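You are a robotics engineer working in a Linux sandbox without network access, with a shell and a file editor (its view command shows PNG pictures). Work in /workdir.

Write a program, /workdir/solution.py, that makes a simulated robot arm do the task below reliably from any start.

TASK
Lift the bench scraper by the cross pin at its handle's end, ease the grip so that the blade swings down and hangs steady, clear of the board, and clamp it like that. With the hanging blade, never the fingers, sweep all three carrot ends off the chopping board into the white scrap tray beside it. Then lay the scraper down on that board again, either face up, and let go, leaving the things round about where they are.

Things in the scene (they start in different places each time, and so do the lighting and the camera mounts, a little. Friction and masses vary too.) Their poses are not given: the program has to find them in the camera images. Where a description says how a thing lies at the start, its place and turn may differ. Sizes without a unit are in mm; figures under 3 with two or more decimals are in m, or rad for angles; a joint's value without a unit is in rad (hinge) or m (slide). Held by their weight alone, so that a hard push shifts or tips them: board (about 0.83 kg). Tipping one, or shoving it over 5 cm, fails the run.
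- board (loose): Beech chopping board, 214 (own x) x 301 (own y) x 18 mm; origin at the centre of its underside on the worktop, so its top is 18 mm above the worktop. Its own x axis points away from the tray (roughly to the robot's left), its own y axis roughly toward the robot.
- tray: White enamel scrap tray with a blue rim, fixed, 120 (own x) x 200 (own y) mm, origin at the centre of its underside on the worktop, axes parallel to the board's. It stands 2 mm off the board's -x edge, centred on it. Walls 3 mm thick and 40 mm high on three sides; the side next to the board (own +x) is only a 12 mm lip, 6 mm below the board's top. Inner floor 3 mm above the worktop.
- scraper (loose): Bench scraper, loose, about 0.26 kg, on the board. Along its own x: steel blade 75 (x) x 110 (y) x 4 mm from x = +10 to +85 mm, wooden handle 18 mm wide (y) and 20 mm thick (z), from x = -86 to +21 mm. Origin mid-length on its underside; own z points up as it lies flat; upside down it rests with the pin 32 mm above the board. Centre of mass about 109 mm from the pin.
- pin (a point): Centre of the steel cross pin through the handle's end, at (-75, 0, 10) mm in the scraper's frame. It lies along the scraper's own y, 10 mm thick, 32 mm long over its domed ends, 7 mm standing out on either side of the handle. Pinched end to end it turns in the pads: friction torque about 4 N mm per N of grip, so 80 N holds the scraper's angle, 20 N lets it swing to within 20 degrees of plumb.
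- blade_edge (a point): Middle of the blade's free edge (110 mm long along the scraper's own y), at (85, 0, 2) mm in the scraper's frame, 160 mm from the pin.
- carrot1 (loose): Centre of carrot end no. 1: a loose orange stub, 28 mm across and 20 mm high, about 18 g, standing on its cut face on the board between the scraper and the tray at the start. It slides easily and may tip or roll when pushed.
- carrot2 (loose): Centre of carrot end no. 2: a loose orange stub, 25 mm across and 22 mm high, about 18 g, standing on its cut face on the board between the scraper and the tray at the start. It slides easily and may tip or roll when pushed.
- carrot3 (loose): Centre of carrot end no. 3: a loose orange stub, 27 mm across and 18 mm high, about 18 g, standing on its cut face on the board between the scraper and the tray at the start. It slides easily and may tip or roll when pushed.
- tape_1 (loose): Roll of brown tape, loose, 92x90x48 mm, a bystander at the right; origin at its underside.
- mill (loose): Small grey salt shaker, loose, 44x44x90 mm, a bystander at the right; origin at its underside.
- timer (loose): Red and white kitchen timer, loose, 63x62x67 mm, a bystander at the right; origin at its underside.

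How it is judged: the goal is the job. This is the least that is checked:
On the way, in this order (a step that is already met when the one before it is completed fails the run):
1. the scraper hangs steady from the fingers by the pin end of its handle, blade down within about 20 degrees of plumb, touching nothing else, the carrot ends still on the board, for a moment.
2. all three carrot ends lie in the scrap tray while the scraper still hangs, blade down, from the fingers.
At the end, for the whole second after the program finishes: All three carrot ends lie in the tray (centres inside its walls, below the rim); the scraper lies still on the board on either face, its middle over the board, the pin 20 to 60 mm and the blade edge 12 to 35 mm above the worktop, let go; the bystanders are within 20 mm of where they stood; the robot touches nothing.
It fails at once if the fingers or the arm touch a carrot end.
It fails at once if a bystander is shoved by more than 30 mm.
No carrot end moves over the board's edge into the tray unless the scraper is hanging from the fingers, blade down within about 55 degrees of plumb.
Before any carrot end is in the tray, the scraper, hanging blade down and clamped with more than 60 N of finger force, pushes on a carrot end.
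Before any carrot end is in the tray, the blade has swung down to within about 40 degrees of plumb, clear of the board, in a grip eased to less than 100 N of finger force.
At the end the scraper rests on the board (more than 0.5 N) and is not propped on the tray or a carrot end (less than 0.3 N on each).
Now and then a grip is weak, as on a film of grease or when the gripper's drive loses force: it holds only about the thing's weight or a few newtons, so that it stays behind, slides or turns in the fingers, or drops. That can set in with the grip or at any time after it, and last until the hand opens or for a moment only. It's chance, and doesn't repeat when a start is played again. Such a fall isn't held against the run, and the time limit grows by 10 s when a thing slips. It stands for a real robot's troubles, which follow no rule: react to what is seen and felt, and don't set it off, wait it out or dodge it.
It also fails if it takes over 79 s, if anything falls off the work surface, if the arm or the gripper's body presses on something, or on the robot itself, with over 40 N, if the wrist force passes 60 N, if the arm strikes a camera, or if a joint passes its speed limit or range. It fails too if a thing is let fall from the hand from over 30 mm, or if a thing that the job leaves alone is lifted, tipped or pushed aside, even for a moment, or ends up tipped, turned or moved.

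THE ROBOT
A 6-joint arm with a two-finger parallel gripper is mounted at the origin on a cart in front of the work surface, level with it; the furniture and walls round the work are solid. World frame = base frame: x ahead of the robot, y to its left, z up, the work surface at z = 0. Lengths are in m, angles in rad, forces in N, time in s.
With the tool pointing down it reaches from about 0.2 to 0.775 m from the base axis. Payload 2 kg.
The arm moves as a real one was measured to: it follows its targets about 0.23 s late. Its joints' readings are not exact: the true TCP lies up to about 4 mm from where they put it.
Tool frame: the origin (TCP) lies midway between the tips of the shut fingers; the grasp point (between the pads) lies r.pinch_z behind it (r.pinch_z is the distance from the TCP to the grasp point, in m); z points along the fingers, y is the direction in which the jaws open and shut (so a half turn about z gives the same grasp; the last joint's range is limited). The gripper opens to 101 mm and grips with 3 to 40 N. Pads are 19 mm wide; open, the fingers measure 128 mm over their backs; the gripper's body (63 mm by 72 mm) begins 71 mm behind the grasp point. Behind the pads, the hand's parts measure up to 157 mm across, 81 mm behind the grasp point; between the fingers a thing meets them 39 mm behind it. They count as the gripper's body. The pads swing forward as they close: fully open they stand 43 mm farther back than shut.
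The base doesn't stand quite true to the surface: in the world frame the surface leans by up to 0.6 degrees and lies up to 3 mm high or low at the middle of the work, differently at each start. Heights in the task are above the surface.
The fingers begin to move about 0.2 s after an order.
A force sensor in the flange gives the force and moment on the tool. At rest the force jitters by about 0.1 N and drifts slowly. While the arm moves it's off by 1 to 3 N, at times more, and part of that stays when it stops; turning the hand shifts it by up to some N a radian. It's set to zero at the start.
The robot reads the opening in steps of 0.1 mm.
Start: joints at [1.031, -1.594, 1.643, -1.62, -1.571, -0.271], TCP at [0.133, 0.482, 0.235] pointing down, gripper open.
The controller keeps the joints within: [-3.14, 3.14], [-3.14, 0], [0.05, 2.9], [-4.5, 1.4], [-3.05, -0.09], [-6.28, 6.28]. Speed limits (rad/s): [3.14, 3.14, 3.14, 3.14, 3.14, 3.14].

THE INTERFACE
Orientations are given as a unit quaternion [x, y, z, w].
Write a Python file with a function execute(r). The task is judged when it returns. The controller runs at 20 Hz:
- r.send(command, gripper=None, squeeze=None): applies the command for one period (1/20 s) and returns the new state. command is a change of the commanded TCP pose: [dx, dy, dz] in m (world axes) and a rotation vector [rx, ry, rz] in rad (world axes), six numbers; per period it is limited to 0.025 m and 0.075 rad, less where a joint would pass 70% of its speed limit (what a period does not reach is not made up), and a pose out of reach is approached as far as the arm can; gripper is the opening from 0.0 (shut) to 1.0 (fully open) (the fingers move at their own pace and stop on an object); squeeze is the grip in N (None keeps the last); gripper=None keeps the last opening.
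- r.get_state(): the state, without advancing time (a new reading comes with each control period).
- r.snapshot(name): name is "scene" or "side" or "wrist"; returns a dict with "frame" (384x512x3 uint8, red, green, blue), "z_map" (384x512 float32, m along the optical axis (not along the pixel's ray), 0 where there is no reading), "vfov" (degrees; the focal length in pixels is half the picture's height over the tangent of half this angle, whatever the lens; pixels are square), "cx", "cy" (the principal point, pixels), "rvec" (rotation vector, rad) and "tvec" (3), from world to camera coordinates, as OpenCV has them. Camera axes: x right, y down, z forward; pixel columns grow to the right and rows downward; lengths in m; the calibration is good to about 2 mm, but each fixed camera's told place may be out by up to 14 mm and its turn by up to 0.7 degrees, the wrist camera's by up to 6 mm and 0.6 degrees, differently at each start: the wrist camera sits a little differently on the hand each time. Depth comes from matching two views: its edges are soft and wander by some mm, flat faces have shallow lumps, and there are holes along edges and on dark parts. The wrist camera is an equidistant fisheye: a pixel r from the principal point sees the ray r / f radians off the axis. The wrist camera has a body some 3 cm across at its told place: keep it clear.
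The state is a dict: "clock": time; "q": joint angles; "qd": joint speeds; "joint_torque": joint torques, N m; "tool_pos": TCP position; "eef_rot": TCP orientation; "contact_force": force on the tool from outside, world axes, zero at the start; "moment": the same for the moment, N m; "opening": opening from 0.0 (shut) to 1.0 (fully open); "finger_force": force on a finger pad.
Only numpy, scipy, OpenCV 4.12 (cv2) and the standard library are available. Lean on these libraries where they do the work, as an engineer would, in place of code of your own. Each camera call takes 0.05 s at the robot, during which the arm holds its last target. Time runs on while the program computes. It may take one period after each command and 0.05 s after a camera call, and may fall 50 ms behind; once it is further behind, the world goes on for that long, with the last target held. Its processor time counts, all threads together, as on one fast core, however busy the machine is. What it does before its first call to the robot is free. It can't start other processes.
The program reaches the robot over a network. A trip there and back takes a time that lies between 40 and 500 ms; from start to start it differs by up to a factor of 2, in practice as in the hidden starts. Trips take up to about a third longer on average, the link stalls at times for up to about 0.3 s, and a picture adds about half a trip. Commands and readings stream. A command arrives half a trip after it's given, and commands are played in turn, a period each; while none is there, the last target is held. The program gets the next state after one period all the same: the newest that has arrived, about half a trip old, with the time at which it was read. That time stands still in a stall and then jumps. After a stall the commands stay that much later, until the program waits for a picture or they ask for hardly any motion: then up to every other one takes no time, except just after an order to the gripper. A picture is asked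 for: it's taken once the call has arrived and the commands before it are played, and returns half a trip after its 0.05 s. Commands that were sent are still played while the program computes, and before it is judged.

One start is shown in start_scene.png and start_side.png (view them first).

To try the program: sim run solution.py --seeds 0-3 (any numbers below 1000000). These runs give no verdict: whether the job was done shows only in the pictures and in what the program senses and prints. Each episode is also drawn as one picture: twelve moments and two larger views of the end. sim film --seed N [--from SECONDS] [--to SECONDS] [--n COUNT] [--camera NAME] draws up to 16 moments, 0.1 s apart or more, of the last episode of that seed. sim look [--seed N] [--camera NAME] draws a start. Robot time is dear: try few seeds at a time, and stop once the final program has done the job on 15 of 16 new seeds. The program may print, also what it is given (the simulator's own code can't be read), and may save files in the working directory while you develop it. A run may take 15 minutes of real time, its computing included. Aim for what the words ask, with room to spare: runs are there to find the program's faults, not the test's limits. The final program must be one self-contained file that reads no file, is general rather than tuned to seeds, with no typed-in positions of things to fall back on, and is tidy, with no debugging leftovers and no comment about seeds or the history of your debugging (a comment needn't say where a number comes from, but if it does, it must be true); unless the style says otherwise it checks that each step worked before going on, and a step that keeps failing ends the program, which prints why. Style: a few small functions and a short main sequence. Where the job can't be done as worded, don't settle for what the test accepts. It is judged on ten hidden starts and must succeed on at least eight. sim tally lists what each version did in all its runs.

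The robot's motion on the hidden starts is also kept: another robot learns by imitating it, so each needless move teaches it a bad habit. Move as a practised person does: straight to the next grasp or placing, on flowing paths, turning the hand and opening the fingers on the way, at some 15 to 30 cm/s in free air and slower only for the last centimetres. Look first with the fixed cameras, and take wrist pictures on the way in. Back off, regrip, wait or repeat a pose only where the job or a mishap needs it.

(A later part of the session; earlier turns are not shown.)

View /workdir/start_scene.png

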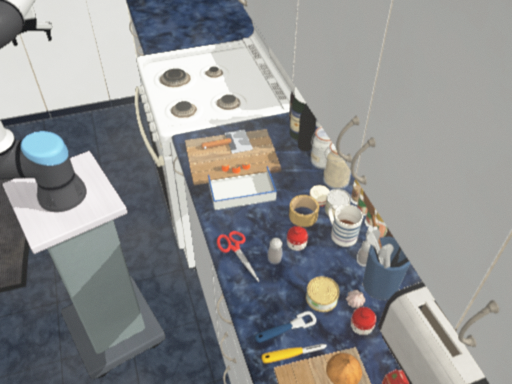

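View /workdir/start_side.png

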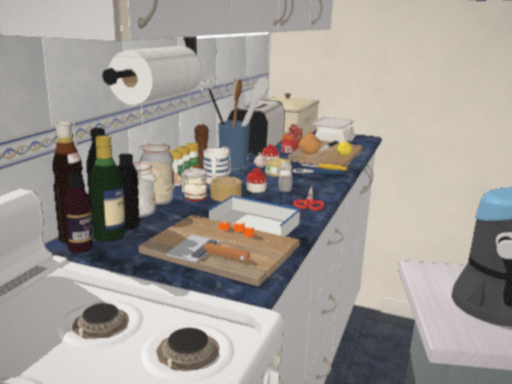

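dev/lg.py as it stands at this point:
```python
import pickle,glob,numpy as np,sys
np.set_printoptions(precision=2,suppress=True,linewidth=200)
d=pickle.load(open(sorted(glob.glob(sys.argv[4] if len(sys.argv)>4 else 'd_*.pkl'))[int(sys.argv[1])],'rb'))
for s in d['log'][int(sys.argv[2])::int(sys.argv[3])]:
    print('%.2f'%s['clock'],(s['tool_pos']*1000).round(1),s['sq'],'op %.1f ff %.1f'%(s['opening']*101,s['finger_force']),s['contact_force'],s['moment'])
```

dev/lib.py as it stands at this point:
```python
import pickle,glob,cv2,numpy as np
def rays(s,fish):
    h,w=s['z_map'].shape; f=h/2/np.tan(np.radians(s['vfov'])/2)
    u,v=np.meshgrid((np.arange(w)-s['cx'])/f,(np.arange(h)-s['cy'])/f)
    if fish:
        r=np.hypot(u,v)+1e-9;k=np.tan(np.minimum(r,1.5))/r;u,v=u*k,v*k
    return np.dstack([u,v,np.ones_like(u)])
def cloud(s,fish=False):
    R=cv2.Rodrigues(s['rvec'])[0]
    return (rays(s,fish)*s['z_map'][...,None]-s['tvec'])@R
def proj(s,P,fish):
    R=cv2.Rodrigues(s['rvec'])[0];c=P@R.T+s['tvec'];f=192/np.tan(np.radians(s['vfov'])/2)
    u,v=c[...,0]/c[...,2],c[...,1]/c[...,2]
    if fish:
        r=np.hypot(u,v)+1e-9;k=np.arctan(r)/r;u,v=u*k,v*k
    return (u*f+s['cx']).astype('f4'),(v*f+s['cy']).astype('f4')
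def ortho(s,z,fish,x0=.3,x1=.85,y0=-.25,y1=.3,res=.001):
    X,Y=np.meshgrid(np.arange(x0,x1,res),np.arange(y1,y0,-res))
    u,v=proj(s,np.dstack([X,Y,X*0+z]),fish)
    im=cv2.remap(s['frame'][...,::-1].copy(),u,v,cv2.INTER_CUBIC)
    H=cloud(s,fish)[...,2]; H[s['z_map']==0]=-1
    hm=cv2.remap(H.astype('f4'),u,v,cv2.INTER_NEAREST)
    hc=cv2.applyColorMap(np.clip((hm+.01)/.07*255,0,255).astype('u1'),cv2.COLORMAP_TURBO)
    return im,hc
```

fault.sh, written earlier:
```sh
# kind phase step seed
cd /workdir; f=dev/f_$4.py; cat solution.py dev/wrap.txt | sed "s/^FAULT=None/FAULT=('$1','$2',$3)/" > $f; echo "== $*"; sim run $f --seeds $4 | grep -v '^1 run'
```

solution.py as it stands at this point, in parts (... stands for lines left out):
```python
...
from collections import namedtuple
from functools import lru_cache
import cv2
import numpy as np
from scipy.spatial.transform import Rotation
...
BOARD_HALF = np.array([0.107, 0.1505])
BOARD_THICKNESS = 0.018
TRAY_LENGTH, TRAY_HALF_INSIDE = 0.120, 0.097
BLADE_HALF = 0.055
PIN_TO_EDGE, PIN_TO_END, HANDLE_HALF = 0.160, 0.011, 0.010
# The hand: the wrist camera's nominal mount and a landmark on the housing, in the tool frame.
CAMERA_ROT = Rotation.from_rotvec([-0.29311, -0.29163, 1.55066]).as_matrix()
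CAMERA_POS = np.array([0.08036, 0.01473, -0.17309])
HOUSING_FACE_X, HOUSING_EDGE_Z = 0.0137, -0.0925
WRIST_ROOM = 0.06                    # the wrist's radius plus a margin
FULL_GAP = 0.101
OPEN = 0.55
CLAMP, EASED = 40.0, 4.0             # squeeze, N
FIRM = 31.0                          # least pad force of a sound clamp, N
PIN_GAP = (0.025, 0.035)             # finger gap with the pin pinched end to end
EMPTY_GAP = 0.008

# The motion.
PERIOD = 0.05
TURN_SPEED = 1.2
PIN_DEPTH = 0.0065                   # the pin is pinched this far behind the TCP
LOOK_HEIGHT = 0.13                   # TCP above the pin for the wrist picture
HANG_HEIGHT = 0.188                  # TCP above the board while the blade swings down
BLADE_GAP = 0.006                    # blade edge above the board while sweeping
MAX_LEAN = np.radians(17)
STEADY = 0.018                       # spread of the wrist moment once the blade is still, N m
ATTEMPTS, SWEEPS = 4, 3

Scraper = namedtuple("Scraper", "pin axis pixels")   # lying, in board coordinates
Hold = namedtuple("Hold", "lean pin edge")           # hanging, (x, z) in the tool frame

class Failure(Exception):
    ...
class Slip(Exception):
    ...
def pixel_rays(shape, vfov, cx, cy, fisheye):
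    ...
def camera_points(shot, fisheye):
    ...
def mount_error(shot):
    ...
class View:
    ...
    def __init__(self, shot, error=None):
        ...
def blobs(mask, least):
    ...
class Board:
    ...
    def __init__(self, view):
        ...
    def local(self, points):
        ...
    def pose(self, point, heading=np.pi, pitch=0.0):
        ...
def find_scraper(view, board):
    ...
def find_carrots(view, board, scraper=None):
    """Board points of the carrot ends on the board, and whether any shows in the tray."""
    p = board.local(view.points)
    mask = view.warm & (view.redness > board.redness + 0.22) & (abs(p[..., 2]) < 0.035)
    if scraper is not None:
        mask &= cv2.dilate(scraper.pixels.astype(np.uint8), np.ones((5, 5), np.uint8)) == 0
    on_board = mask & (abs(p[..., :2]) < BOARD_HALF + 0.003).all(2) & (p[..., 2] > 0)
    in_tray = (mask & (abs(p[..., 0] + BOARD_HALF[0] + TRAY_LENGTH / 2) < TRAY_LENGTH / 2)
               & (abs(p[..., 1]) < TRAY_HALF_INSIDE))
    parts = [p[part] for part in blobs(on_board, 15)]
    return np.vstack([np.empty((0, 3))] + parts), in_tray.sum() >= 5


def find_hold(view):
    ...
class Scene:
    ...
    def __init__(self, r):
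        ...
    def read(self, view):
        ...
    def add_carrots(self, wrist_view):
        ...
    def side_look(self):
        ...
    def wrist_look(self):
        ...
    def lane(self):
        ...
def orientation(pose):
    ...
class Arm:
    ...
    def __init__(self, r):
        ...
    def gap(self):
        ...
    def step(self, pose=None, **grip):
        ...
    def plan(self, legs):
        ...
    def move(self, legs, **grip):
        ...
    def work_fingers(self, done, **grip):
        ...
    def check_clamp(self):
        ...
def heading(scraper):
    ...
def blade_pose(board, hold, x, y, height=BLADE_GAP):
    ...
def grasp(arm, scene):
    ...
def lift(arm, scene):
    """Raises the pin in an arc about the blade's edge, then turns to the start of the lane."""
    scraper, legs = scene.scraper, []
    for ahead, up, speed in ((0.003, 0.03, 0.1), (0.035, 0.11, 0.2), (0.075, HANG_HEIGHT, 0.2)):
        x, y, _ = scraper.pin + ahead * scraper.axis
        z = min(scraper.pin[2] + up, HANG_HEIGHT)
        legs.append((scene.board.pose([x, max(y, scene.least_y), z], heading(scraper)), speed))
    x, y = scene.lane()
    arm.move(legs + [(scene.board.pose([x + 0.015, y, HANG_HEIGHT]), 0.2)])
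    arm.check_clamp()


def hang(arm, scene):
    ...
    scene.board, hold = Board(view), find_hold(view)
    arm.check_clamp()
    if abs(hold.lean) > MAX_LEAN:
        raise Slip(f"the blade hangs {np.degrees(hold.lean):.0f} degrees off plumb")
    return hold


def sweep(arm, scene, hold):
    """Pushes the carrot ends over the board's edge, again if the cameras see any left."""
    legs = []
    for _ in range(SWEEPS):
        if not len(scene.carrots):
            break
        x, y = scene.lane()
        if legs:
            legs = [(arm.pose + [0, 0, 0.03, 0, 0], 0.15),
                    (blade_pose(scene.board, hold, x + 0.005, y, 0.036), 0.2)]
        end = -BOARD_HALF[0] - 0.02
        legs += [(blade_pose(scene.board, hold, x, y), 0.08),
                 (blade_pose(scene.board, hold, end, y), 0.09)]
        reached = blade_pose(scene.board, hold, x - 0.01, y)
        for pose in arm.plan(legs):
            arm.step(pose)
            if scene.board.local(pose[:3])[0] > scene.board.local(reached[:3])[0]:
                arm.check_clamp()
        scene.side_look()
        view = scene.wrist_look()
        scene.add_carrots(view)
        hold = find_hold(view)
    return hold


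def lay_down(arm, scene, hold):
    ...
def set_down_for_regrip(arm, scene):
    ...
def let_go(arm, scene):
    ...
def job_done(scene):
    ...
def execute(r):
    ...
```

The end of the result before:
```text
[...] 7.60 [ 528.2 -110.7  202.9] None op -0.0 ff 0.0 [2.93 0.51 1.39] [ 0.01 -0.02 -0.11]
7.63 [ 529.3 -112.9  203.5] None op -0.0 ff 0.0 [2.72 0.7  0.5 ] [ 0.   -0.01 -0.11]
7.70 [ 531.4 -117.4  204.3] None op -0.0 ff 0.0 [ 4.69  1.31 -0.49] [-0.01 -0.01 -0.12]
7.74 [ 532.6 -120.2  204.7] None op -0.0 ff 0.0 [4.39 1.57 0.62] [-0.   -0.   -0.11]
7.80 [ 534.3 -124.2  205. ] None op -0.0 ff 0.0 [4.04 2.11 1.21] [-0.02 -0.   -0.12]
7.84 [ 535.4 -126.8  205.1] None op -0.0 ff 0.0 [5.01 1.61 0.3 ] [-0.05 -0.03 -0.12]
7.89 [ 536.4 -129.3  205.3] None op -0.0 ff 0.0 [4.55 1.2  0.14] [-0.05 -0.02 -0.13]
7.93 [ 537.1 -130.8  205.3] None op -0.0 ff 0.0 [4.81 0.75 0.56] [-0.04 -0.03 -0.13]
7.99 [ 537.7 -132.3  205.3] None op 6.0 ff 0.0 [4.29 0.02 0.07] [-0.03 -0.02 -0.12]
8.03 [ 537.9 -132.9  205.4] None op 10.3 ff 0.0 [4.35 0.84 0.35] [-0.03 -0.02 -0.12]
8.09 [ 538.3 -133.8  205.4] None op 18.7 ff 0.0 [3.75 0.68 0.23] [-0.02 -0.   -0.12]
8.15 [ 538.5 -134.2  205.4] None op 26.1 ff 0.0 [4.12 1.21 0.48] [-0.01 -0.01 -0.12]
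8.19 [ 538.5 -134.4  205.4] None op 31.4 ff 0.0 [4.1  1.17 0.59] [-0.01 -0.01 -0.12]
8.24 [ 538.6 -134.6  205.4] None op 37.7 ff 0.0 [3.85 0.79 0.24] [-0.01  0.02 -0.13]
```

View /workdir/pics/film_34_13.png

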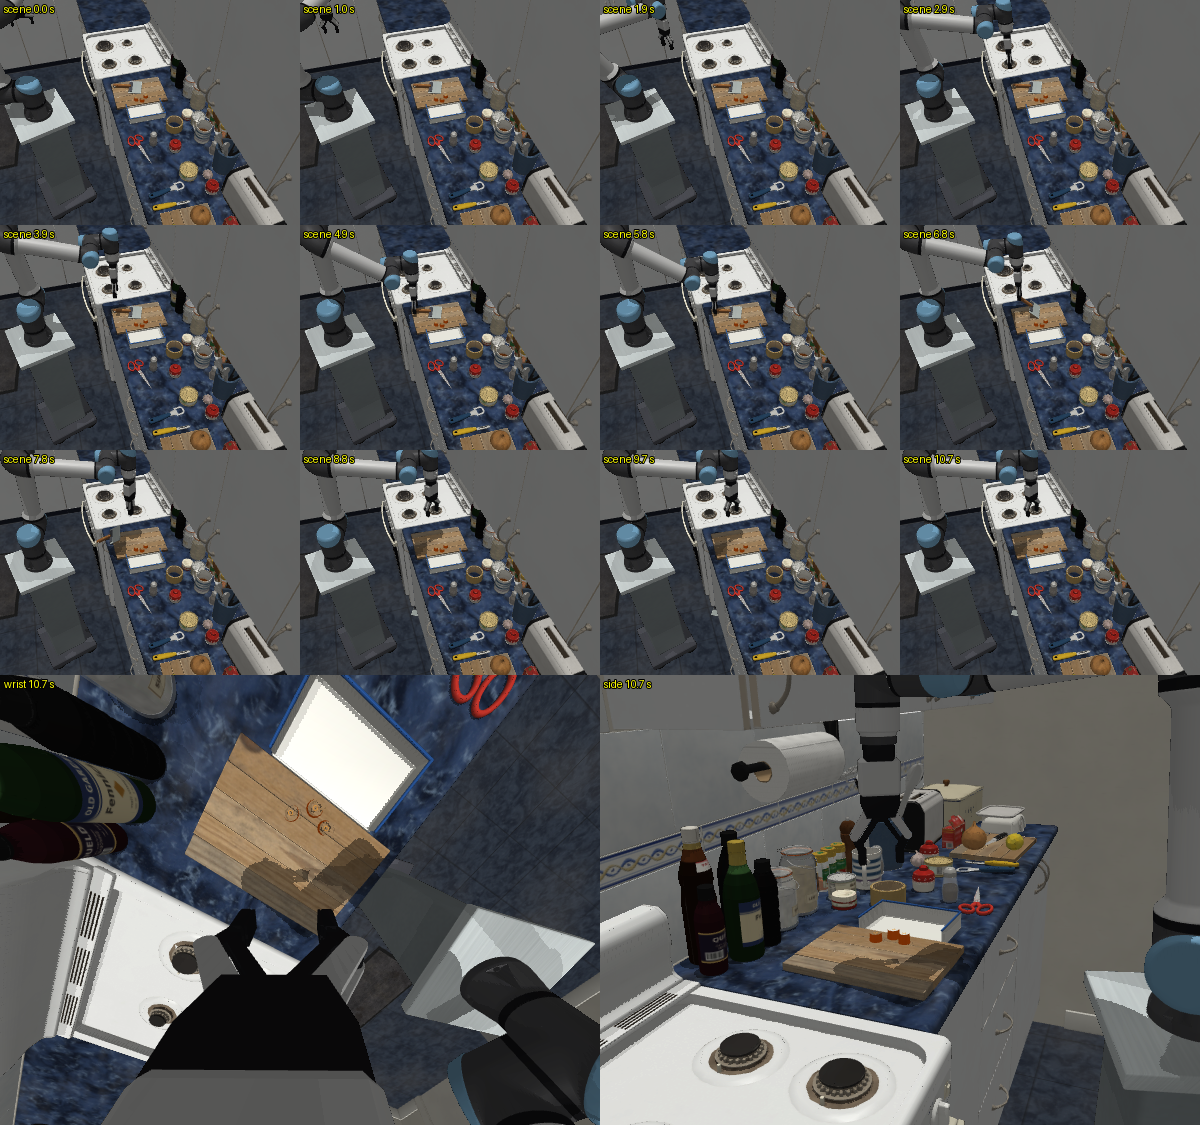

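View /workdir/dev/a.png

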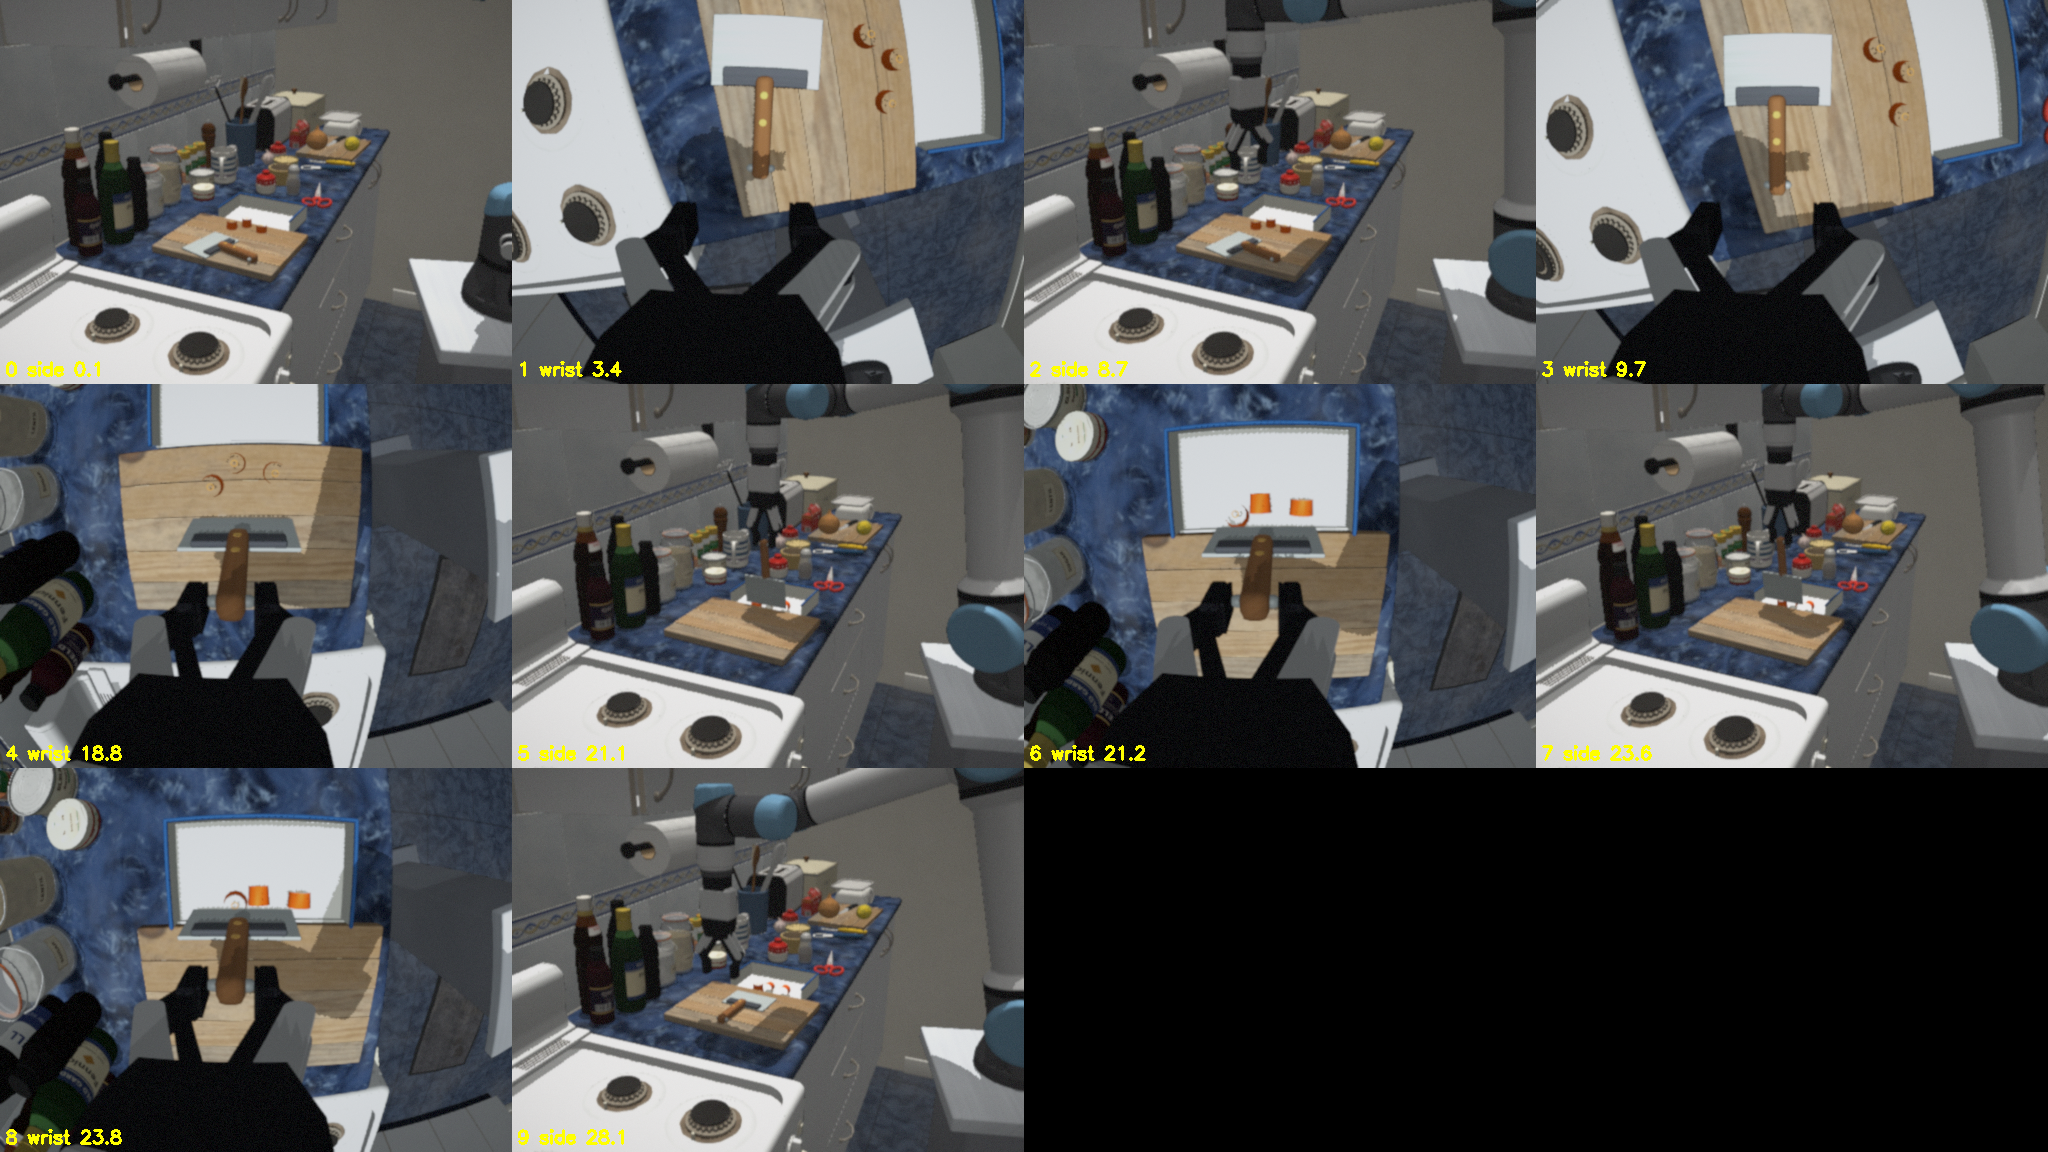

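```bash
cd /workdir/dev; python3 lg.py 0 96 1 d_218517083.pkl 2>/dev/null| head -30; cat > t8.py <<'E'
import sys;sys.path.insert(0,'..')
from solution import *
import pickle,glob
np.set_printoptions(precision=1,suppress=True,linewidth=200)
for f in sorted(glob.glob('r[12]/d_*.pkl'))+sorted(glob.glob('d_*.pkl')):
    d=pickle.load(open(f,'rb'));S=d['shots'];print(f,[(n,round(min(s['finger_force'] for s in d['log'][a:b]),1)) for n,a,b in d['ev'] if n in('lift','hang','sweep')])
    sb=Board(View(S[0]));
    for k in range(2,len(S)-1):
        if S[k]['name']=='side' and S[k+1]['name']=='wrist' and S[k+1]['state']['finger_force']>20:
            v=View(S[k]);p=sb.local(v.points)
            m=v.warm&(v.redness>sb.redness+.22)&(abs(p[...,1])<.1)&(p[...,0]>-.2)&(p[...,0]<.1)&(p[...,2]<.035)
            for q in blobs(m,10): print('  side',q.sum(),np.percentile(p[q],[10,50,90],axis=0).T.ravel()*1000)
            if S[k-1]['name']=='wrist' and S[k-1]['state']['tool_pos'][2]>.19: b=Board(View(S[k-1],d['err']))
            v=View(S[k+1],d['err']);p=b.local(v.points)
            m=v.warm&(v.redness>b.redness+.22)&(abs(p[...,1])<.1)&(p[...,0]>-.2)&(p[...,0]<.1)&(p[...,2]<.035)
            for q in blobs(m,10): print('  wrist',q.sum(),np.percentile(p[q],[10,50,90],axis=0).T.ravel()*1000)
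E
python3 t8.py
```

```text
5.33 [462.  -53.   20.7] None op 41.0 ff 0.0 [2.94 1.48 0.33] [ 0.   -0.01 -0.09]
5.39 [462.  -53.   20.6] None op 33.5 ff 0.1 [3.18 1.39 0.4 ] [ 0.01 -0.   -0.11]
5.44 [462.2 -53.1  20.8] None op 28.7 ff 33.6 [-2.48  5.07 21.19] [ 0.88  1.73 -0.13]
5.50 [462.5 -53.2  21.1] None op 28.6 ff 33.9 [ 0.72  2.71 11.84] [ 0.42  0.89 -0.12]
5.54 [462.5 -53.2  21.1] None op 28.6 ff 33.9 [ 0.62  3.32 11.81] [ 0.42  0.9  -0.11]
5.60 [462.5 -53.2  21.1] None op 28.6 ff 33.9 [ 0.69  2.72 11.82] [ 0.42  0.92 -0.13]
5.64 [462.5 -53.2  21.1] None op 28.6 ff 33.9 [ 0.52  2.74 12.02] [ 0.43  0.9  -0.13]
5.68 [462.5 -53.2  21.1] None op 28.6 ff 33.9 [ 0.37  2.64 11.42] [ 0.41  0.9  -0.11]
5.74 [462.5 -53.2  21.1] None op 28.6 ff 34.1 [ 1.13  2.43 10.36] [ 0.34  0.72 -0.12]
5.79 [462.4 -53.2  21.1] None op 28.4 ff 36.1 [3.87 1.7  1.5 ] [-0.03 -0.18 -0.09]
5.85 [462.1 -53.1  21.2] None op 29.4 ff 21.2 [ 3.38  1.98 -0.46] [-0.02 -0.08 -0.11]
5.89 [462.1 -53.1  21.5] None op 29.5 ff 19.6 [ 2.77  1.24 -0.29] [-0.04 -0.1  -0.08]
5.94 [462.1 -53.1  22.4] None op 29.7 ff 19.1 [ 3.32  1.91 -0.42] [-0.05 -0.09 -0.09]
5.99 [462.2 -53.2  23.8] None op 29.7 ff 19.0 [ 3.57  1.96 -0.11] [-0.06 -0.09 -0.11]
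6.04 [462.3 -53.3  25.7] None op 29.7 ff 19.0 [ 4.17  1.47 -0.83] [-0.08 -0.09 -0.1 ]
6.09 [462.5 -53.4  28.2] None op 29.7 ff 19.0 [ 3.78  1.79 -1.3 ] [-0.09 -0.09 -0.1 ]
6.14 [462.8 -53.6  31.3] None op 29.7 ff 19.0 [ 3.86  1.93 -1.64] [-0.08 -0.06 -0.1 ]
6.19 [463.2 -53.9  35. ] None op 29.7 ff 18.9 [ 3.77  1.89 -1.16] [-0.07 -0.09 -0.11]
6.24 [463.7 -54.2  39.3] None op 29.7 ff 18.9 [ 3.68  1.39 -0.99] [-0.07 -0.05 -0.1 ]
6.29 [464.5 -54.8  44.2] None op 29.7 ff 18.8 [ 3.65  1.92 -1.95] [-0.04 -0.04 -0.11]
6.34 [465.5 -55.5  49.8] None op 28.3 ff 38.4 [ 3.33  2.14 -1.62] [ 0.06  0.07 -0.11]
6.39 [466.8 -56.4  55.9] None op 28.1 ff 39.9 [ 3.73  2.02 -0.69] [-0.04 -0.02 -0.12]
6.43 [468.1 -57.3  61.5] None op 28.1 ff 39.8 [ 3.73  1.7  -1.74] [-0.03 -0.01 -0.1 ]
6.50 [470.7 -59.1  71.1] None op 28.1 ff 39.8 [ 4.1   1.74 -2.91] [-0.    0.03 -0.09]
6.54 [472.6 -60.4  77.6] None op 28.1 ff 39.8 [ 5.42  1.83 -1.7 ] [ 0.03  0.07 -0.09]
6.58 [474.6 -61.9  84.4] None op 28.1 ff 39.8 [ 3.98  1.78 -2.58] [ 0.04  0.08 -0.1 ]
6.64 [477.7 -64.1  94.2] None op 28.1 ff 39.8 [ 2.87  1.46 -2.85] [ 0.05  0.08 -0.09]
6.69 [480.6 -66.1 102.9] None op 28.1 ff 39.8 [ 2.1   1.56 -2.68] [ 0.04  0.09 -0.09]
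6.74 [483.7 -68.3 111.7] None op 28.1 ff 39.7 [ 2.16  0.6  -3.33] [ 0.05  0.08 -0.1 ]
6.78 [486.3 -70.2 119.1] None op 28.1 ff 39.7 [ 4.88  0.88 -2.83] [ 0.06  0.09 -0.11]
r1/d_217853136.pkl [('lift', 34.1), ('hang', 8.9), ('sweep', 37.4)]
  wrist 751 [-146.1 -137.9 -130.5    3.3   24.    41.1    2.5    8.    11. ]
  wrist 300 [-133.8 -126.5 -120.5  -36.3  -24.9  -16.8    4.9    9.5   11.7]
r1/d_217858948.pkl [('lift', 34.2), ('hang', 8.8), ('sweep', 37.2)]
  wrist 325 [-145.7 -137.7 -130.2   -3.8    4.9   12.6    1.2    6.5    8.8]
  wrist 300 [-141.2 -134.6 -128.2   24.9   34.7   43.7    5.     9.2   11.4]
  wrist 284 [-145.9 -139.2 -132.   -42.5  -30.4  -23.1    2.9    8.4   10.9]
r1/d_217860613.pkl [('lift', 34.2), ('hang', 8.9), ('sweep', 37.3)]
  wrist 364 [-149.8 -141.3 -133.1   35.7   44.3   52.2    4.1    7.7   10. ]
  wrist 363 [-148.8 -141.3 -134.2  -41.3  -30.9  -22.7    4.1    9.6   12.2]
  wrist 335 [-143.9 -136.8 -129.7   -7.1    2.2   11.3    4.6    9.7   11.9]
r2/d_218203570.pkl [('lift', 34.1), ('hang', 8.9), ('sweep', 37.2)]
  side 19 [-114.1 -110.8 -105.3  -36.3  -28.4  -22.1   -1.8   -0.2    1.8]
  wrist 373 [-153.4 -145.2 -137.2   28.9   37.4   46.2    2.8    7.1    9.3]
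  wrist 334 [-144.5 -137.8 -130.8  -13.6   -3.9    5.     3.     9.3   11.7]
  wrist 70 [-142.6 -139.5 -131.6  -37.6  -29.4  -25.2   -9.8   -3.8   -0.9]
r2/d_218204405.pkl [('lift', 34.2), ('hang', 9.0), ('sweep', 37.2)]
  wrist 353 [-142.8 -135.2 -127.8   -5.6    3.5   12.1    3.1    8.8   11.4]
  wrist 340 [-147.4 -139.6 -131.8   23.2   31.8   39.7    3.8    7.1    9.1]
  wrist 309 [-138.4 -132.2 -125.6  -36.7  -27.4  -19.     5.1    9.5   11.4]
r2/d_218206108.pkl [('lift', 33.9), ('hang', 8.9), ('sweep', 37.3)]
  wrist 336 [-148.6 -141.3 -134.6   31.3   39.7   48.6    5.4    8.9   11.2]
  wrist 300 [-146.8 -138.4 -131.3  -40.   -29.9  -23.7    1.8    6.4    8.6]
  wrist 242 [-140.  -133.3 -127.7   -3.5    8.5   16.1    3.6    8.2   10.7]
r2/d_218213878.pkl [('lift', 17.9), ('hang', 8.9), ('sweep', 37.1)]
  wrist 342 [-148.6 -141.6 -134.5   23.3   32.    41.1    4.3    9.3   11.8]
  wrist 336 [-150.6 -142.6 -134.9  -12.3   -3.3    4.3    1.4    7.     9.2]
  wrist 304 [-140.3 -133.9 -127.4  -42.3  -32.4  -24.1    3.2    9.3   11.5]
d_218429821.pkl [('lift', 0.0), ('lift', 34.1), ('hang', 7.2), ('sweep', 37.3)]
  side 32 [-118.  -108.6  -99.4  -28.6  -19.5  -11.8    1.3    2.5    4.3]
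  side 12 [-144.4 -136.3 -121.3   50.8   52.7   54.5    1.2    8.5   16.3]
  wrist 355 [-152.2 -144.4 -136.3   -8.7    0.1    7.6    2.9    6.9    8.8]
  wrist 309 [-145.6 -139.3 -133.    34.6   44.    52.9    5.1    9.4   11.3]
  wrist 41 [-125.3 -120.  -118.8  -27.2  -20.5  -16.2   -3.6    2.3    5.6]
  side 33 [-128.1 -119.3 -103.1  -27.   -18.8   -8.1   -1.7    0.6    3. ]
  side 11 [-152.2 -146.8 -143.    41.5   47.5   50.2   -0.5    5.8    7.1]
  wrist 348 [-151.8 -143.9 -136.3  -10.1   -1.3    7.4    3.     6.7    8.8]
  wrist 306 [-145.7 -139.2 -132.8   34.1   42.7   52.5    3.7    9.3   11.2]
  wrist 32 [-146.5 -145.4 -141.8  -31.4  -24.7  -18.2   -6.5   -4.    -1.4]
d_218517083.pkl [('lift', 0.0)]
d_218689941.pkl [('lift', 33.9), ('hang', 0.0), ('lift', 35.2), ('hang', 7.3), ('sweep', 37.3)]
  wrist 337 [-137.5 -130.1 -123.2  -43.6  -35.1  -26.3    4.7    9.1   11.8]
  wrist 327 [-146.1 -138.1 -130.3   -4.9    3.9   11.4    1.9    6.4    8.7]
  wrist 268 [-137.  -131.2 -124.8   37.7   46.    54.2    6.1    9.7   11.4]
d_218921046.pkl [('lift', 34.1), ('hang', 7.3), ('sweep', 0.0), ('lift', 34.8), ('hang', 7.3), ('sweep', 36.9)]
  side 11 [-141.8 -133.5 -118.8   40.2   41.9   45.9   -1.8    5.2   13.2]
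  wrist 282 [-144.8 -135.5 -128.7   12.8   21.3   28.9    1.6    7.    11.1]
  wrist 261 [-142.9 -135.5 -129.2  -35.1  -22.6  -15.9    5.8    9.6   12.4]
  wrist 149 [-146.4 -138.  -131.6   35.3   39.6   43.1    4.7    8.    10.1]
  wrist 106 [-140.6 -135.3 -128.7   -1.6    2.     5.4    4.5   10.4   12. ]
```

```bash
cd /workdir; python3 - <<'E'
s=open('solution.py').read()
def rep(a,b):
    global s
    assert s.count(a)==1,a
    s=s.replace(a,b)
rep("CLAMP, EASED = 40.0, 4.0 ","CLAMP, EASED = 40.0, 5.0 ")
rep("PIN_DEPTH = 0.0065","PIN_DEPTH = 0.007 ")
rep("end = -BOARD_HALF[0] - 0.02\n","end = -BOARD_HALF[0] - 0.03\n")
rep('''    on_board = mask & (abs(p[..., :2]) < BOARD_HALF + 0.003).all(2) & (p[..., 2] > 0)
''','''    near_board = mask & (abs(p[..., :2]) < BOARD_HALF + 0.02).all(2)
''')
rep('''    parts = [p[part] for part in blobs(on_board, 15)]
''','''    parts = [p[part] for part in blobs(near_board, 15)]
    parts = [part for part in parts
             if np.median(part[:, 0]) > -BOARD_HALF[0] and np.median(part[:, 2]) > 0.003]
''')
rep('''    for ahead, up, speed in ((0.003, 0.03, 0.1), (0.035, 0.11, 0.2), (0.075, HANG_HEIGHT, 0.2)):
''','''    for ahead, up, speed in ((0.002, 0.03, 0.12), (0.028, 0.10, 0.2), (0.078, 0.145, 0.2),
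                             (0.10, HANG_HEIGHT, 0.2)):
''')
a=s.index('def hang(');b=s.index('def sweep(')
s=s[:a]+'''def settle(arm):
    """Stays until the wrist no longer feels the blade swinging."""
    swing = {}
    for _ in range(80):
        arm.step()
        swing[arm.state["clock"]] = arm.rotation.inv().apply(arm.state["moment"])[1]
        if len(swing) >= 10 and np.std(list(swing.values())[-10:]) < STEADY:
            return
    raise Slip("the blade does not come to rest")


def hang(arm, scene):
    """Eases the grip so that the blade swings down, clamps it, and returns how it hangs at rest."""
    for eased in EASED:
        easing = eased + (0.65 * CLAMP - eased) * np.cos(np.linspace(0, np.pi / 2, 30)) ** 2
        for squeeze in np.r_[easing, np.full(6, eased), np.linspace(eased, CLAMP, 8)]:
            arm.step(squeeze=squeeze)
        arm.work_fingers(lambda: arm.state["finger_force"] > FIRM)
        arm.check_clamp()
        settle(arm)
        view = scene.wrist_look()
        scene.board, hold = Board(view), find_hold(view)
        if abs(hold.lean) < MAX_LEAN:
            return hold
    raise Slip(f"the blade hangs {np.degrees(hold.lean):.0f} degrees off plumb")


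'''+s[b:]
rep('''CLAMP, EASED = 40.0, 5.0             # squeeze, N
''','''CLAMP = 40.0                         # squeeze, N
EASED = (5.0, 3.0)                   # the second only if the pin turns too stiffly for the first
''')
rep("MAX_LEAN = np.radians(17)","MAX_LEAN = np.radians(16)")
open('solution.py','w').write(s)
E
cd dev; mkdir -p r3; mv d_*.pkl r3; sh fault.sh weak hang 45 16; sh fault.sh weak grasp 0 17; sh fault.sh drop lay_down 8 18; sh fault.sh drop hang 62 19
```

```text
== weak hang 45 16
seed 16: ran (38.18 s, 0.05 s of it while the program computed)
  peaks (forces smoothed over 0.04 s; joint_speed as a share of its limit): {'wrist_N': 10.77, 'joint_speed': 0.35}
  printed:
    grasp    0.1-5.5 Fz -2.4..15.0 gap 28.7 ff 34 pin [44.4 83.4 10.1] head -78 lane [-29.3   1.2] least -30
    lift     5.5-8.8 Fz -4.4..10.7 gap 28.4 ff 36
    hang     8.8-15.2 Fz -3.3..-0.5 gap 31.0 ff 3
    Mishap: the blade does not come to rest.
    lay_down 16.4-18.8 Fz -3.2..3.4 gap 31.0 ff 4
    let_go   18.8-20.4 Fz -2.3..0.7 gap 55.6 ff 0 pin [138.8  -3.6   6. ] head 179 left 169 tray 0
    grasp    20.4-23.5 Fz -1.4..5.5 gap 28.6 ff 36 pin [140.    0.5   9.8] head 180 lane [-30.9   0.5] least -30
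    lift     23.5-25.7 Fz -4.4..5.8 gap 28.4 ff 36
    hang     25.7-29.9 Fz -3.3..-1.6 gap 28.4 ff 37 lean 10.3 pin [-1.2 -6.3]
    sweep    29.9-32.3 Fz -3.6..-1.1 gap 28.4 ff 37 lean 6.3 pin [-1.5 -6.3] left 0 tray 1
    lay_down 32.3-35.0 Fz -4.1..2.4 gap 30.3 ff 11
    let_go   35.0-36.8 Fz -2.1..0.8 gap 55.6 ff 0 pin [85.3 -2.5  7.8] head -179 left 0 tray 1
    Done: the carrot ends are in the tray and the scraper lies on the board.
    /workdir/dev/d_219285725.pkl
seed 16 drawn, picture: /workdir/pics/film_37_16.png
== weak grasp 0 17
seed 17: ran (20.92 s, 0.05 s of it while the program computed)
  peaks (forces smoothed over 0.04 s; joint_speed as a share of its limit): {'wrist_N': 11.44, 'joint_speed': 0.36}
  printed:
    grasp    0.2-5.6 Fz -1.7..15.8 gap 28.7 ff 34 pin [ 46.9 116.9   9.7] head -85 lane [-28.9  -4.6] least -17
    lift     5.6-8.8 Fz -5.8..11.4 gap 28.4 ff 36
    hang     8.8-12.7 Fz -2.8..-1.8 gap 28.3 ff 37 lean 11.6 pin [-0.5 -5.7]
    sweep    12.7-15.3 Fz -3.4..-1.3 gap 28.3 ff 37 lean 6.4 pin [-0.4 -5.8] left 0 tray 1
    lay_down 15.3-17.9 Fz -4.0..1.7 gap 30.3 ff 10
    let_go   17.9-19.6 Fz -2.1..1.0 gap 55.6 ff 0 pin [85.8  8.2  8.1] head -177 left 0 tray 1
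    Done: the carrot ends are in the tray and the scraper lies on the board.
    /workdir/dev/d_219441755.pkl
seed 17 drawn, picture: /workdir/pics/film_38_17.png
== drop lay_down 8 18
seed 18: ran (32.12 s, 0.15 s of it while the program computed)
  peaks (forces smoothed over 0.04 s; joint_speed as a share of its limit): {'wrist_N': 11.95, 'joint_speed': 0.35}
  printed:
    grasp    0.2-5.7 Fz -1.5..21.1 gap 28.8 ff 34 pin [ 64.2 112.3   9.9] head -88 lane [-18.5   0.8] least -17
    lift     5.7-8.9 Fz -4.9..11.7 gap 28.4 ff 36
    hang     8.9-12.6 Fz -3.0..-2.0 gap 28.3 ff 37 lean 11.8 pin [-1.8 -5. ]
    sweep    12.6-15.3 Fz -3.8..-1.7 gap 28.3 ff 37 lean 6.4 pin [-1.8 -5.3] left 0 tray 1
    lay_down 15.3-16.6 Fz -3.2..0.9 gap 2.7 ff 0
    Mishap: the scraper slid out of the fingers.
    let_go   16.6-18.3 Fz -2.0..1.2 gap 55.6 ff 0 pin [34.  12.3  8.6] head 177 left 0 tray 1
    grasp    18.3-21.4 Fz -1.5..15.6 gap 28.6 ff 34 pin [27.8 15.3  9.6] head -179 lane [-70.   0.] least -17
    lift     21.4-23.4 Fz -4.5..9.0 gap 28.4 ff 36
    hang     23.4-26.4 Fz -3.2..-2.3 gap 28.3 ff 37 lean 10.8 pin [-1.1 -5.2]
    sweep    26.4-26.4 Fz 0.0..0.0 gap 28.3 ff 37 lean 10.8 pin [-1.1 -5.2] left 0 tray 1
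    lay_down 26.4-28.9 Fz -3.7..0.9 gap 30.3 ff 10
    let_go   28.9-30.7 Fz -1.9..0.7 gap 55.6 ff 0 pin [113.3   1.    5.3] head 176 left 0 tray 1
    Done: the carrot ends are in the tray and the scraper lies on the board.
    /workdir/dev/d_219637526.pkl
seed 18 drawn, picture: /workdir/pics/film_39_18.png
== drop hang 62 19
seed 19: ran (49.79 s, 0.17 s of it while the program computed)
  peaks (forces smoothed over 0.04 s; joint_speed as a share of its limit): {'wrist_N': 11.01, 'joint_speed': 0.35}
  printed:
    grasp    0.3-5.7 Fz -3.4..11.4 gap 28.7 ff 34 pin [ 52.5 123.3   9.8] head -89 lane [-36.3   4.5] least -26
    lift     5.7-8.8 Fz -4.8..10.7 gap 28.4 ff 36
    hang     8.8-12.8 Fz -3.5..-0.3 gap 7.0 ff 0
    Mishap: the scraper slid out of the fingers.
    let_go   12.8-14.3 Fz -0.7..-0.2 gap 55.6 ff 0 pin [112.4 -13.    6.9] head 174 left 200 tray 0
    grasp    14.3-17.9 Fz -1.6..7.3 gap 28.7 ff 35 pin [115.4  -4.3   8.3] head 177 lane [-35.4   3.6] least -26
    lift     17.9-20.0 Fz -4.6..7.0 gap 28.4 ff 36
    hang     20.0-21.9 Fz -4.6..-0.4 gap 7.8 ff 0
    Mishap: the scraper slid out of the fingers.
    let_go   21.9-23.4 Fz -0.8..-0.3 gap 55.6 ff 0 pin [104.  -29.3   6.4] head 173 left 198 tray 0
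    grasp    23.4-26.7 Fz -2.2..7.6 gap 28.7 ff 35 pin [108.5 -20.1   7.7] head 177 lane [-35.4   3.8] least -26
    lift     26.7-28.7 Fz -4.4..7.5 gap 28.4 ff 36
    hang     28.7-30.3 Fz -3.5..0.1 gap 1.4 ff 0
    Mishap: the scraper slid out of the fingers.
    let_go   30.3-31.7 Fz -0.8..-0.0 gap 55.6 ff 0 pin [118.8 -25.9   6.1] head 175 left 202 tray 0
    grasp    31.7-35.1 Fz -1.1..10.0 gap 28.7 ff 35 pin [127.8 -17.5   7.2] head 179 lane [-36.6   3.8] least -26
    lift     35.1-37.2 Fz -4.2..7.3 gap 28.6 ff 36
    hang     37.2-41.6 Fz -3.3..-2.2 gap 28.4 ff 37 lean 10.1 pin [ 4.1 -6.7]
    sweep    41.6-44.1 Fz -4.1..-1.6 gap 28.4 ff 37 lean 7.3 pin [ 4.2 -6.8] left 0 tray 1
    lay_down 44.1-46.7 Fz -3.2..0.6 gap 30.3 ff 11
    let_go   46.7-48.4 Fz -1.3..0.9 gap 55.6 ff 0 pin [73.9  0.9 10.8] head 179 left 0 tray 1
    Done: the carrot ends are in the tray and the scraper lies on the board.
    /workdir/dev/d_220026094.pkl
seed 19 drawn, picture: /workdir/pics/film_40_19.png
```

```bash
cd /workdir/dev; cat > t9.py <<'E'
import sys;sys.path.insert(0,'..')
from solution import *
import pickle,glob
from lib import proj
np.set_printoptions(precision=1,suppress=True,linewidth=200)
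ims=[]
for f in ['d_220026094.pkl','d_219285725.pkl','r3/d_218921046.pkl']:
    d=pickle.load(open(f,'rb'));S=d['shots'];b=Board(View(S[1],d['err']))
    for s in S:
        if s['name']=='wrist' and s['state']['opening']>.5:
            v=View(s,d['err']);q=find_scraper(v,b);print(q.pin*1000,q.axis*1000)
            p=b.local(v.points)-q.pin;a=q.axis*[1,1,0];a/=np.linalg.norm(a);c=np.cross([0,0,1],a)
            t,w,z=p@a,p@c,p[...,2]
            im=np.zeros((500,500,3),'u1')
            m=(abs(w)<.03)&(t>-.03)&(t<.094)&(abs(z)<.03)
            for i,j,col in zip((w[m]*4000+125).astype(int),(t[m]*4000+120).astype(int),s['frame'][m][:,::-1]): cv2.circle(im,(j,i),3,col.tolist(),-1)
            m&=abs(w)<.006
            im[(375-z[m]*4000).astype(int),(t[m]*4000+120).astype(int)]=np.where(q.pixels[m][:,None],(0,160,255),(255,255,255))
            im[:,120]=(0,255,0);im[125]=(0,255,0);im[375]=(0,255,0);ims.append(im)
while len(ims)%4: ims.append(im*0)
cv2.imwrite('a.png',np.vstack([np.hstack(ims[i:i+4]) for i in range(0,len(ims),4)]))
E
python3 t9.py; python3 lg.py 0 0 2 d_220026094.pkl | awk '$1>20.2 && $1<22 || $1>29 && $1<30.4'
```

View /workdir/dev/a.png

```text
[ 52.5 123.3   9.8] [  24.5 -999.7   -0.6]
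[115.4  -4.3   8.3] [-998.9   47.1    5.7]
[108.5 -20.1   7.7] [-998.2   58.3   11.8]
[127.8 -17.5   7.2] [-999.6   16.4   21.4]
[44.4 83.4 10.1] [ 210.9 -977.5   -7. ]
[140.    0.5   9.8] [-1000.      5.     -2.8]
[66.  88.4  9.6] [ -90.6 -995.9   -1.3]
[123.1  -6.8   9.3] [-999.9   10.8    5.5]
20.30 [ 545.3 -175.8  204.3] 24.497000349759684 op 28.4 ff 36.3 [-0.76 -0.97 -3.02] [-0.04  0.01  0.01]
20.39 [ 545.1 -176.2  204.4] 23.122952665192873 op 28.4 ff 36.3 [-0.86 -0.46 -3.29] [ 0.04 -0.03 -0.  ]
20.49 [ 545.  -176.3  204.4] 21.392464186305016 op 28.4 ff 36.3 [-0.27 -0.59 -3.02] [ 0.12 -0.06 -0.  ]
20.60 [ 545.  -176.4  204.4] 19.386450631069103 op 28.4 ff 36.0 [-0.51 -0.72 -3.  ] [ 0.08 -0.04 -0.01]
20.70 [ 544.9 -176.5  204.5] 17.19871096380403 op 28.7 ff 32.4 [-0.43 -0.99 -3.15] [ 0.   -0.   -0.01]
20.79 [ 544.9 -176.5  204.5] 14.931541459853117 op 29.0 ff 28.6 [-0.35 -1.18 -3.07] [ 0.01 -0.02  0.  ]
20.90 [ 544.9 -176.5  204.5] 12.69095244544318 op 29.2 ff 24.9 [-0.27 -0.62 -3.16] [ 0.1  -0.03 -0.01]
21.00 [ 544.9 -176.5  204.5] 10.581711372652205 op 29.5 ff 21.2 [-0.39 -0.71 -3.5 ] [ 0.06 -0.03  0.01]
21.10 [ 544.9 -176.5  204.5] 8.70244400979081 op 29.8 ff 17.7 [-0.38 -0.7  -3.1 ] [ 0.02 -0.02  0.01]
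21.19 [ 544.9 -176.5  204.5] 7.141022810090741 op 29.9 ff 14.6 [-0.53 -0.91 -3.13] [-0.01 -0.01 -0.01]
21.30 [ 544.9 -176.5  204.5] 5.97045809345495 op 30.2 ff 12.1 [-0.27 -0.85 -3.24] [-0.   -0.01 -0.01]
21.40 [ 544.9 -176.5  204.5] 5.245484165044091 op 30.3 ff 10.3 [-0.5  -1.05 -3.09] [-0.03  0.01 -0.01]
21.50 [ 544.9 -176.5  204.5] 5.0 op 30.5 ff 9.2 [-0.12 -0.91 -3.19] [ 0.03 -0.01 -0.01]
21.59 [ 544.9 -176.5  204.5] 5.0 op 30.5 ff 8.9 [-0.55 -0.79 -3.21] [ 0.07 -0.04 -0.  ]
21.70 [ 544.9 -176.5  204.5] 5.0 op 30.5 ff 8.8 [-0.15 -0.43 -3.09] [ 0.06 -0.04 -0.01]
21.80 [ 544.9 -176.5  204.5] 5.0 op 30.5 ff 8.5 [-0.31 -0.76 -3.4 ] [-0.   -0.01 -0.  ]
21.90 [ 545.  -176.6  204.7] 10.0 op 18.0 ff 0.0 [-0.59 -0.73 -0.43] [-0.01 -0.01 -0.01]
29.03 [ 545.9 -175.4  204.2] 24.497000349759684 op 28.4 ff 36.3 [-0.57 -1.18 -3.35] [-0.    0.   -0.02]
29.13 [ 545.2 -176.   204.4] 23.122952665192873 op 28.4 ff 36.3 [-0.26 -1.53 -3.24] [-0.03 -0.02 -0.02]
29.23 [ 545.  -176.2  204.4] 21.392464186305016 op 28.4 ff 36.3 [-0.32 -1.14 -2.8 ] [ 0.1  -0.03 -0.01]
29.33 [ 544.8 -176.2  204.4] 19.386450631069103 op 28.6 ff 36.0 [-0.09 -0.61 -2.96] [ 0.14 -0.06 -0.  ]
29.43 [ 544.8 -176.3  204.4] 17.19871096380403 op 28.7 ff 32.3 [-0.11 -1.3  -3.05] [ 0.03 -0.03 -0.02]
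29.53 [ 544.8 -176.4  204.5] 14.931541459853117 op 29.0 ff 28.6 [ 0.15 -1.12 -3.23] [-0.01 -0.01 -0.01]
29.63 [ 544.7 -176.4  204.5] 12.69095244544318 op 29.2 ff 24.9 [ 0.28 -0.92 -2.96] [ 0.06 -0.02 -0.02]
29.73 [ 544.7 -176.3  204.5] 10.581711372652205 op 29.5 ff 21.1 [ 0.02 -1.18 -3.27] [ 0.08 -0.04 -0.02]
29.82 [ 544.7 -176.3  204.5] 8.70244400979081 op 29.8 ff 17.7 [ 0.1  -1.24 -3.17] [ 0.06 -0.03 -0.01]
29.93 [ 544.7 -176.4  204.5] 7.141022810090741 op 29.9 ff 14.6 [ 0.15 -1.05 -3.01] [ 0.03 -0.02 -0.01]
30.03 [ 544.7 -176.4  204.5] 5.97045809345495 op 30.2 ff 12.1 [ 0.06 -0.86 -3.26] [ 0.02 -0.   -0.01]
30.13 [ 544.7 -176.4  204.5] 5.245484165044091 op 30.2 ff 3.6 [-0.23 -1.02  0.11] [ 0.02  0.03 -0.02]
30.23 [ 544.9 -176.5  204.7] 5.0 op 11.0 ff 0.0 [ 0.05 -1.11 -0.14] [-0.01 -0.   -0.02]
30.33 [ 544.9 -176.4  204.7] None op 0.0 ff 0.0 [-0.06 -1.34 -0.32] [-0.02 -0.01 -0.01]
```

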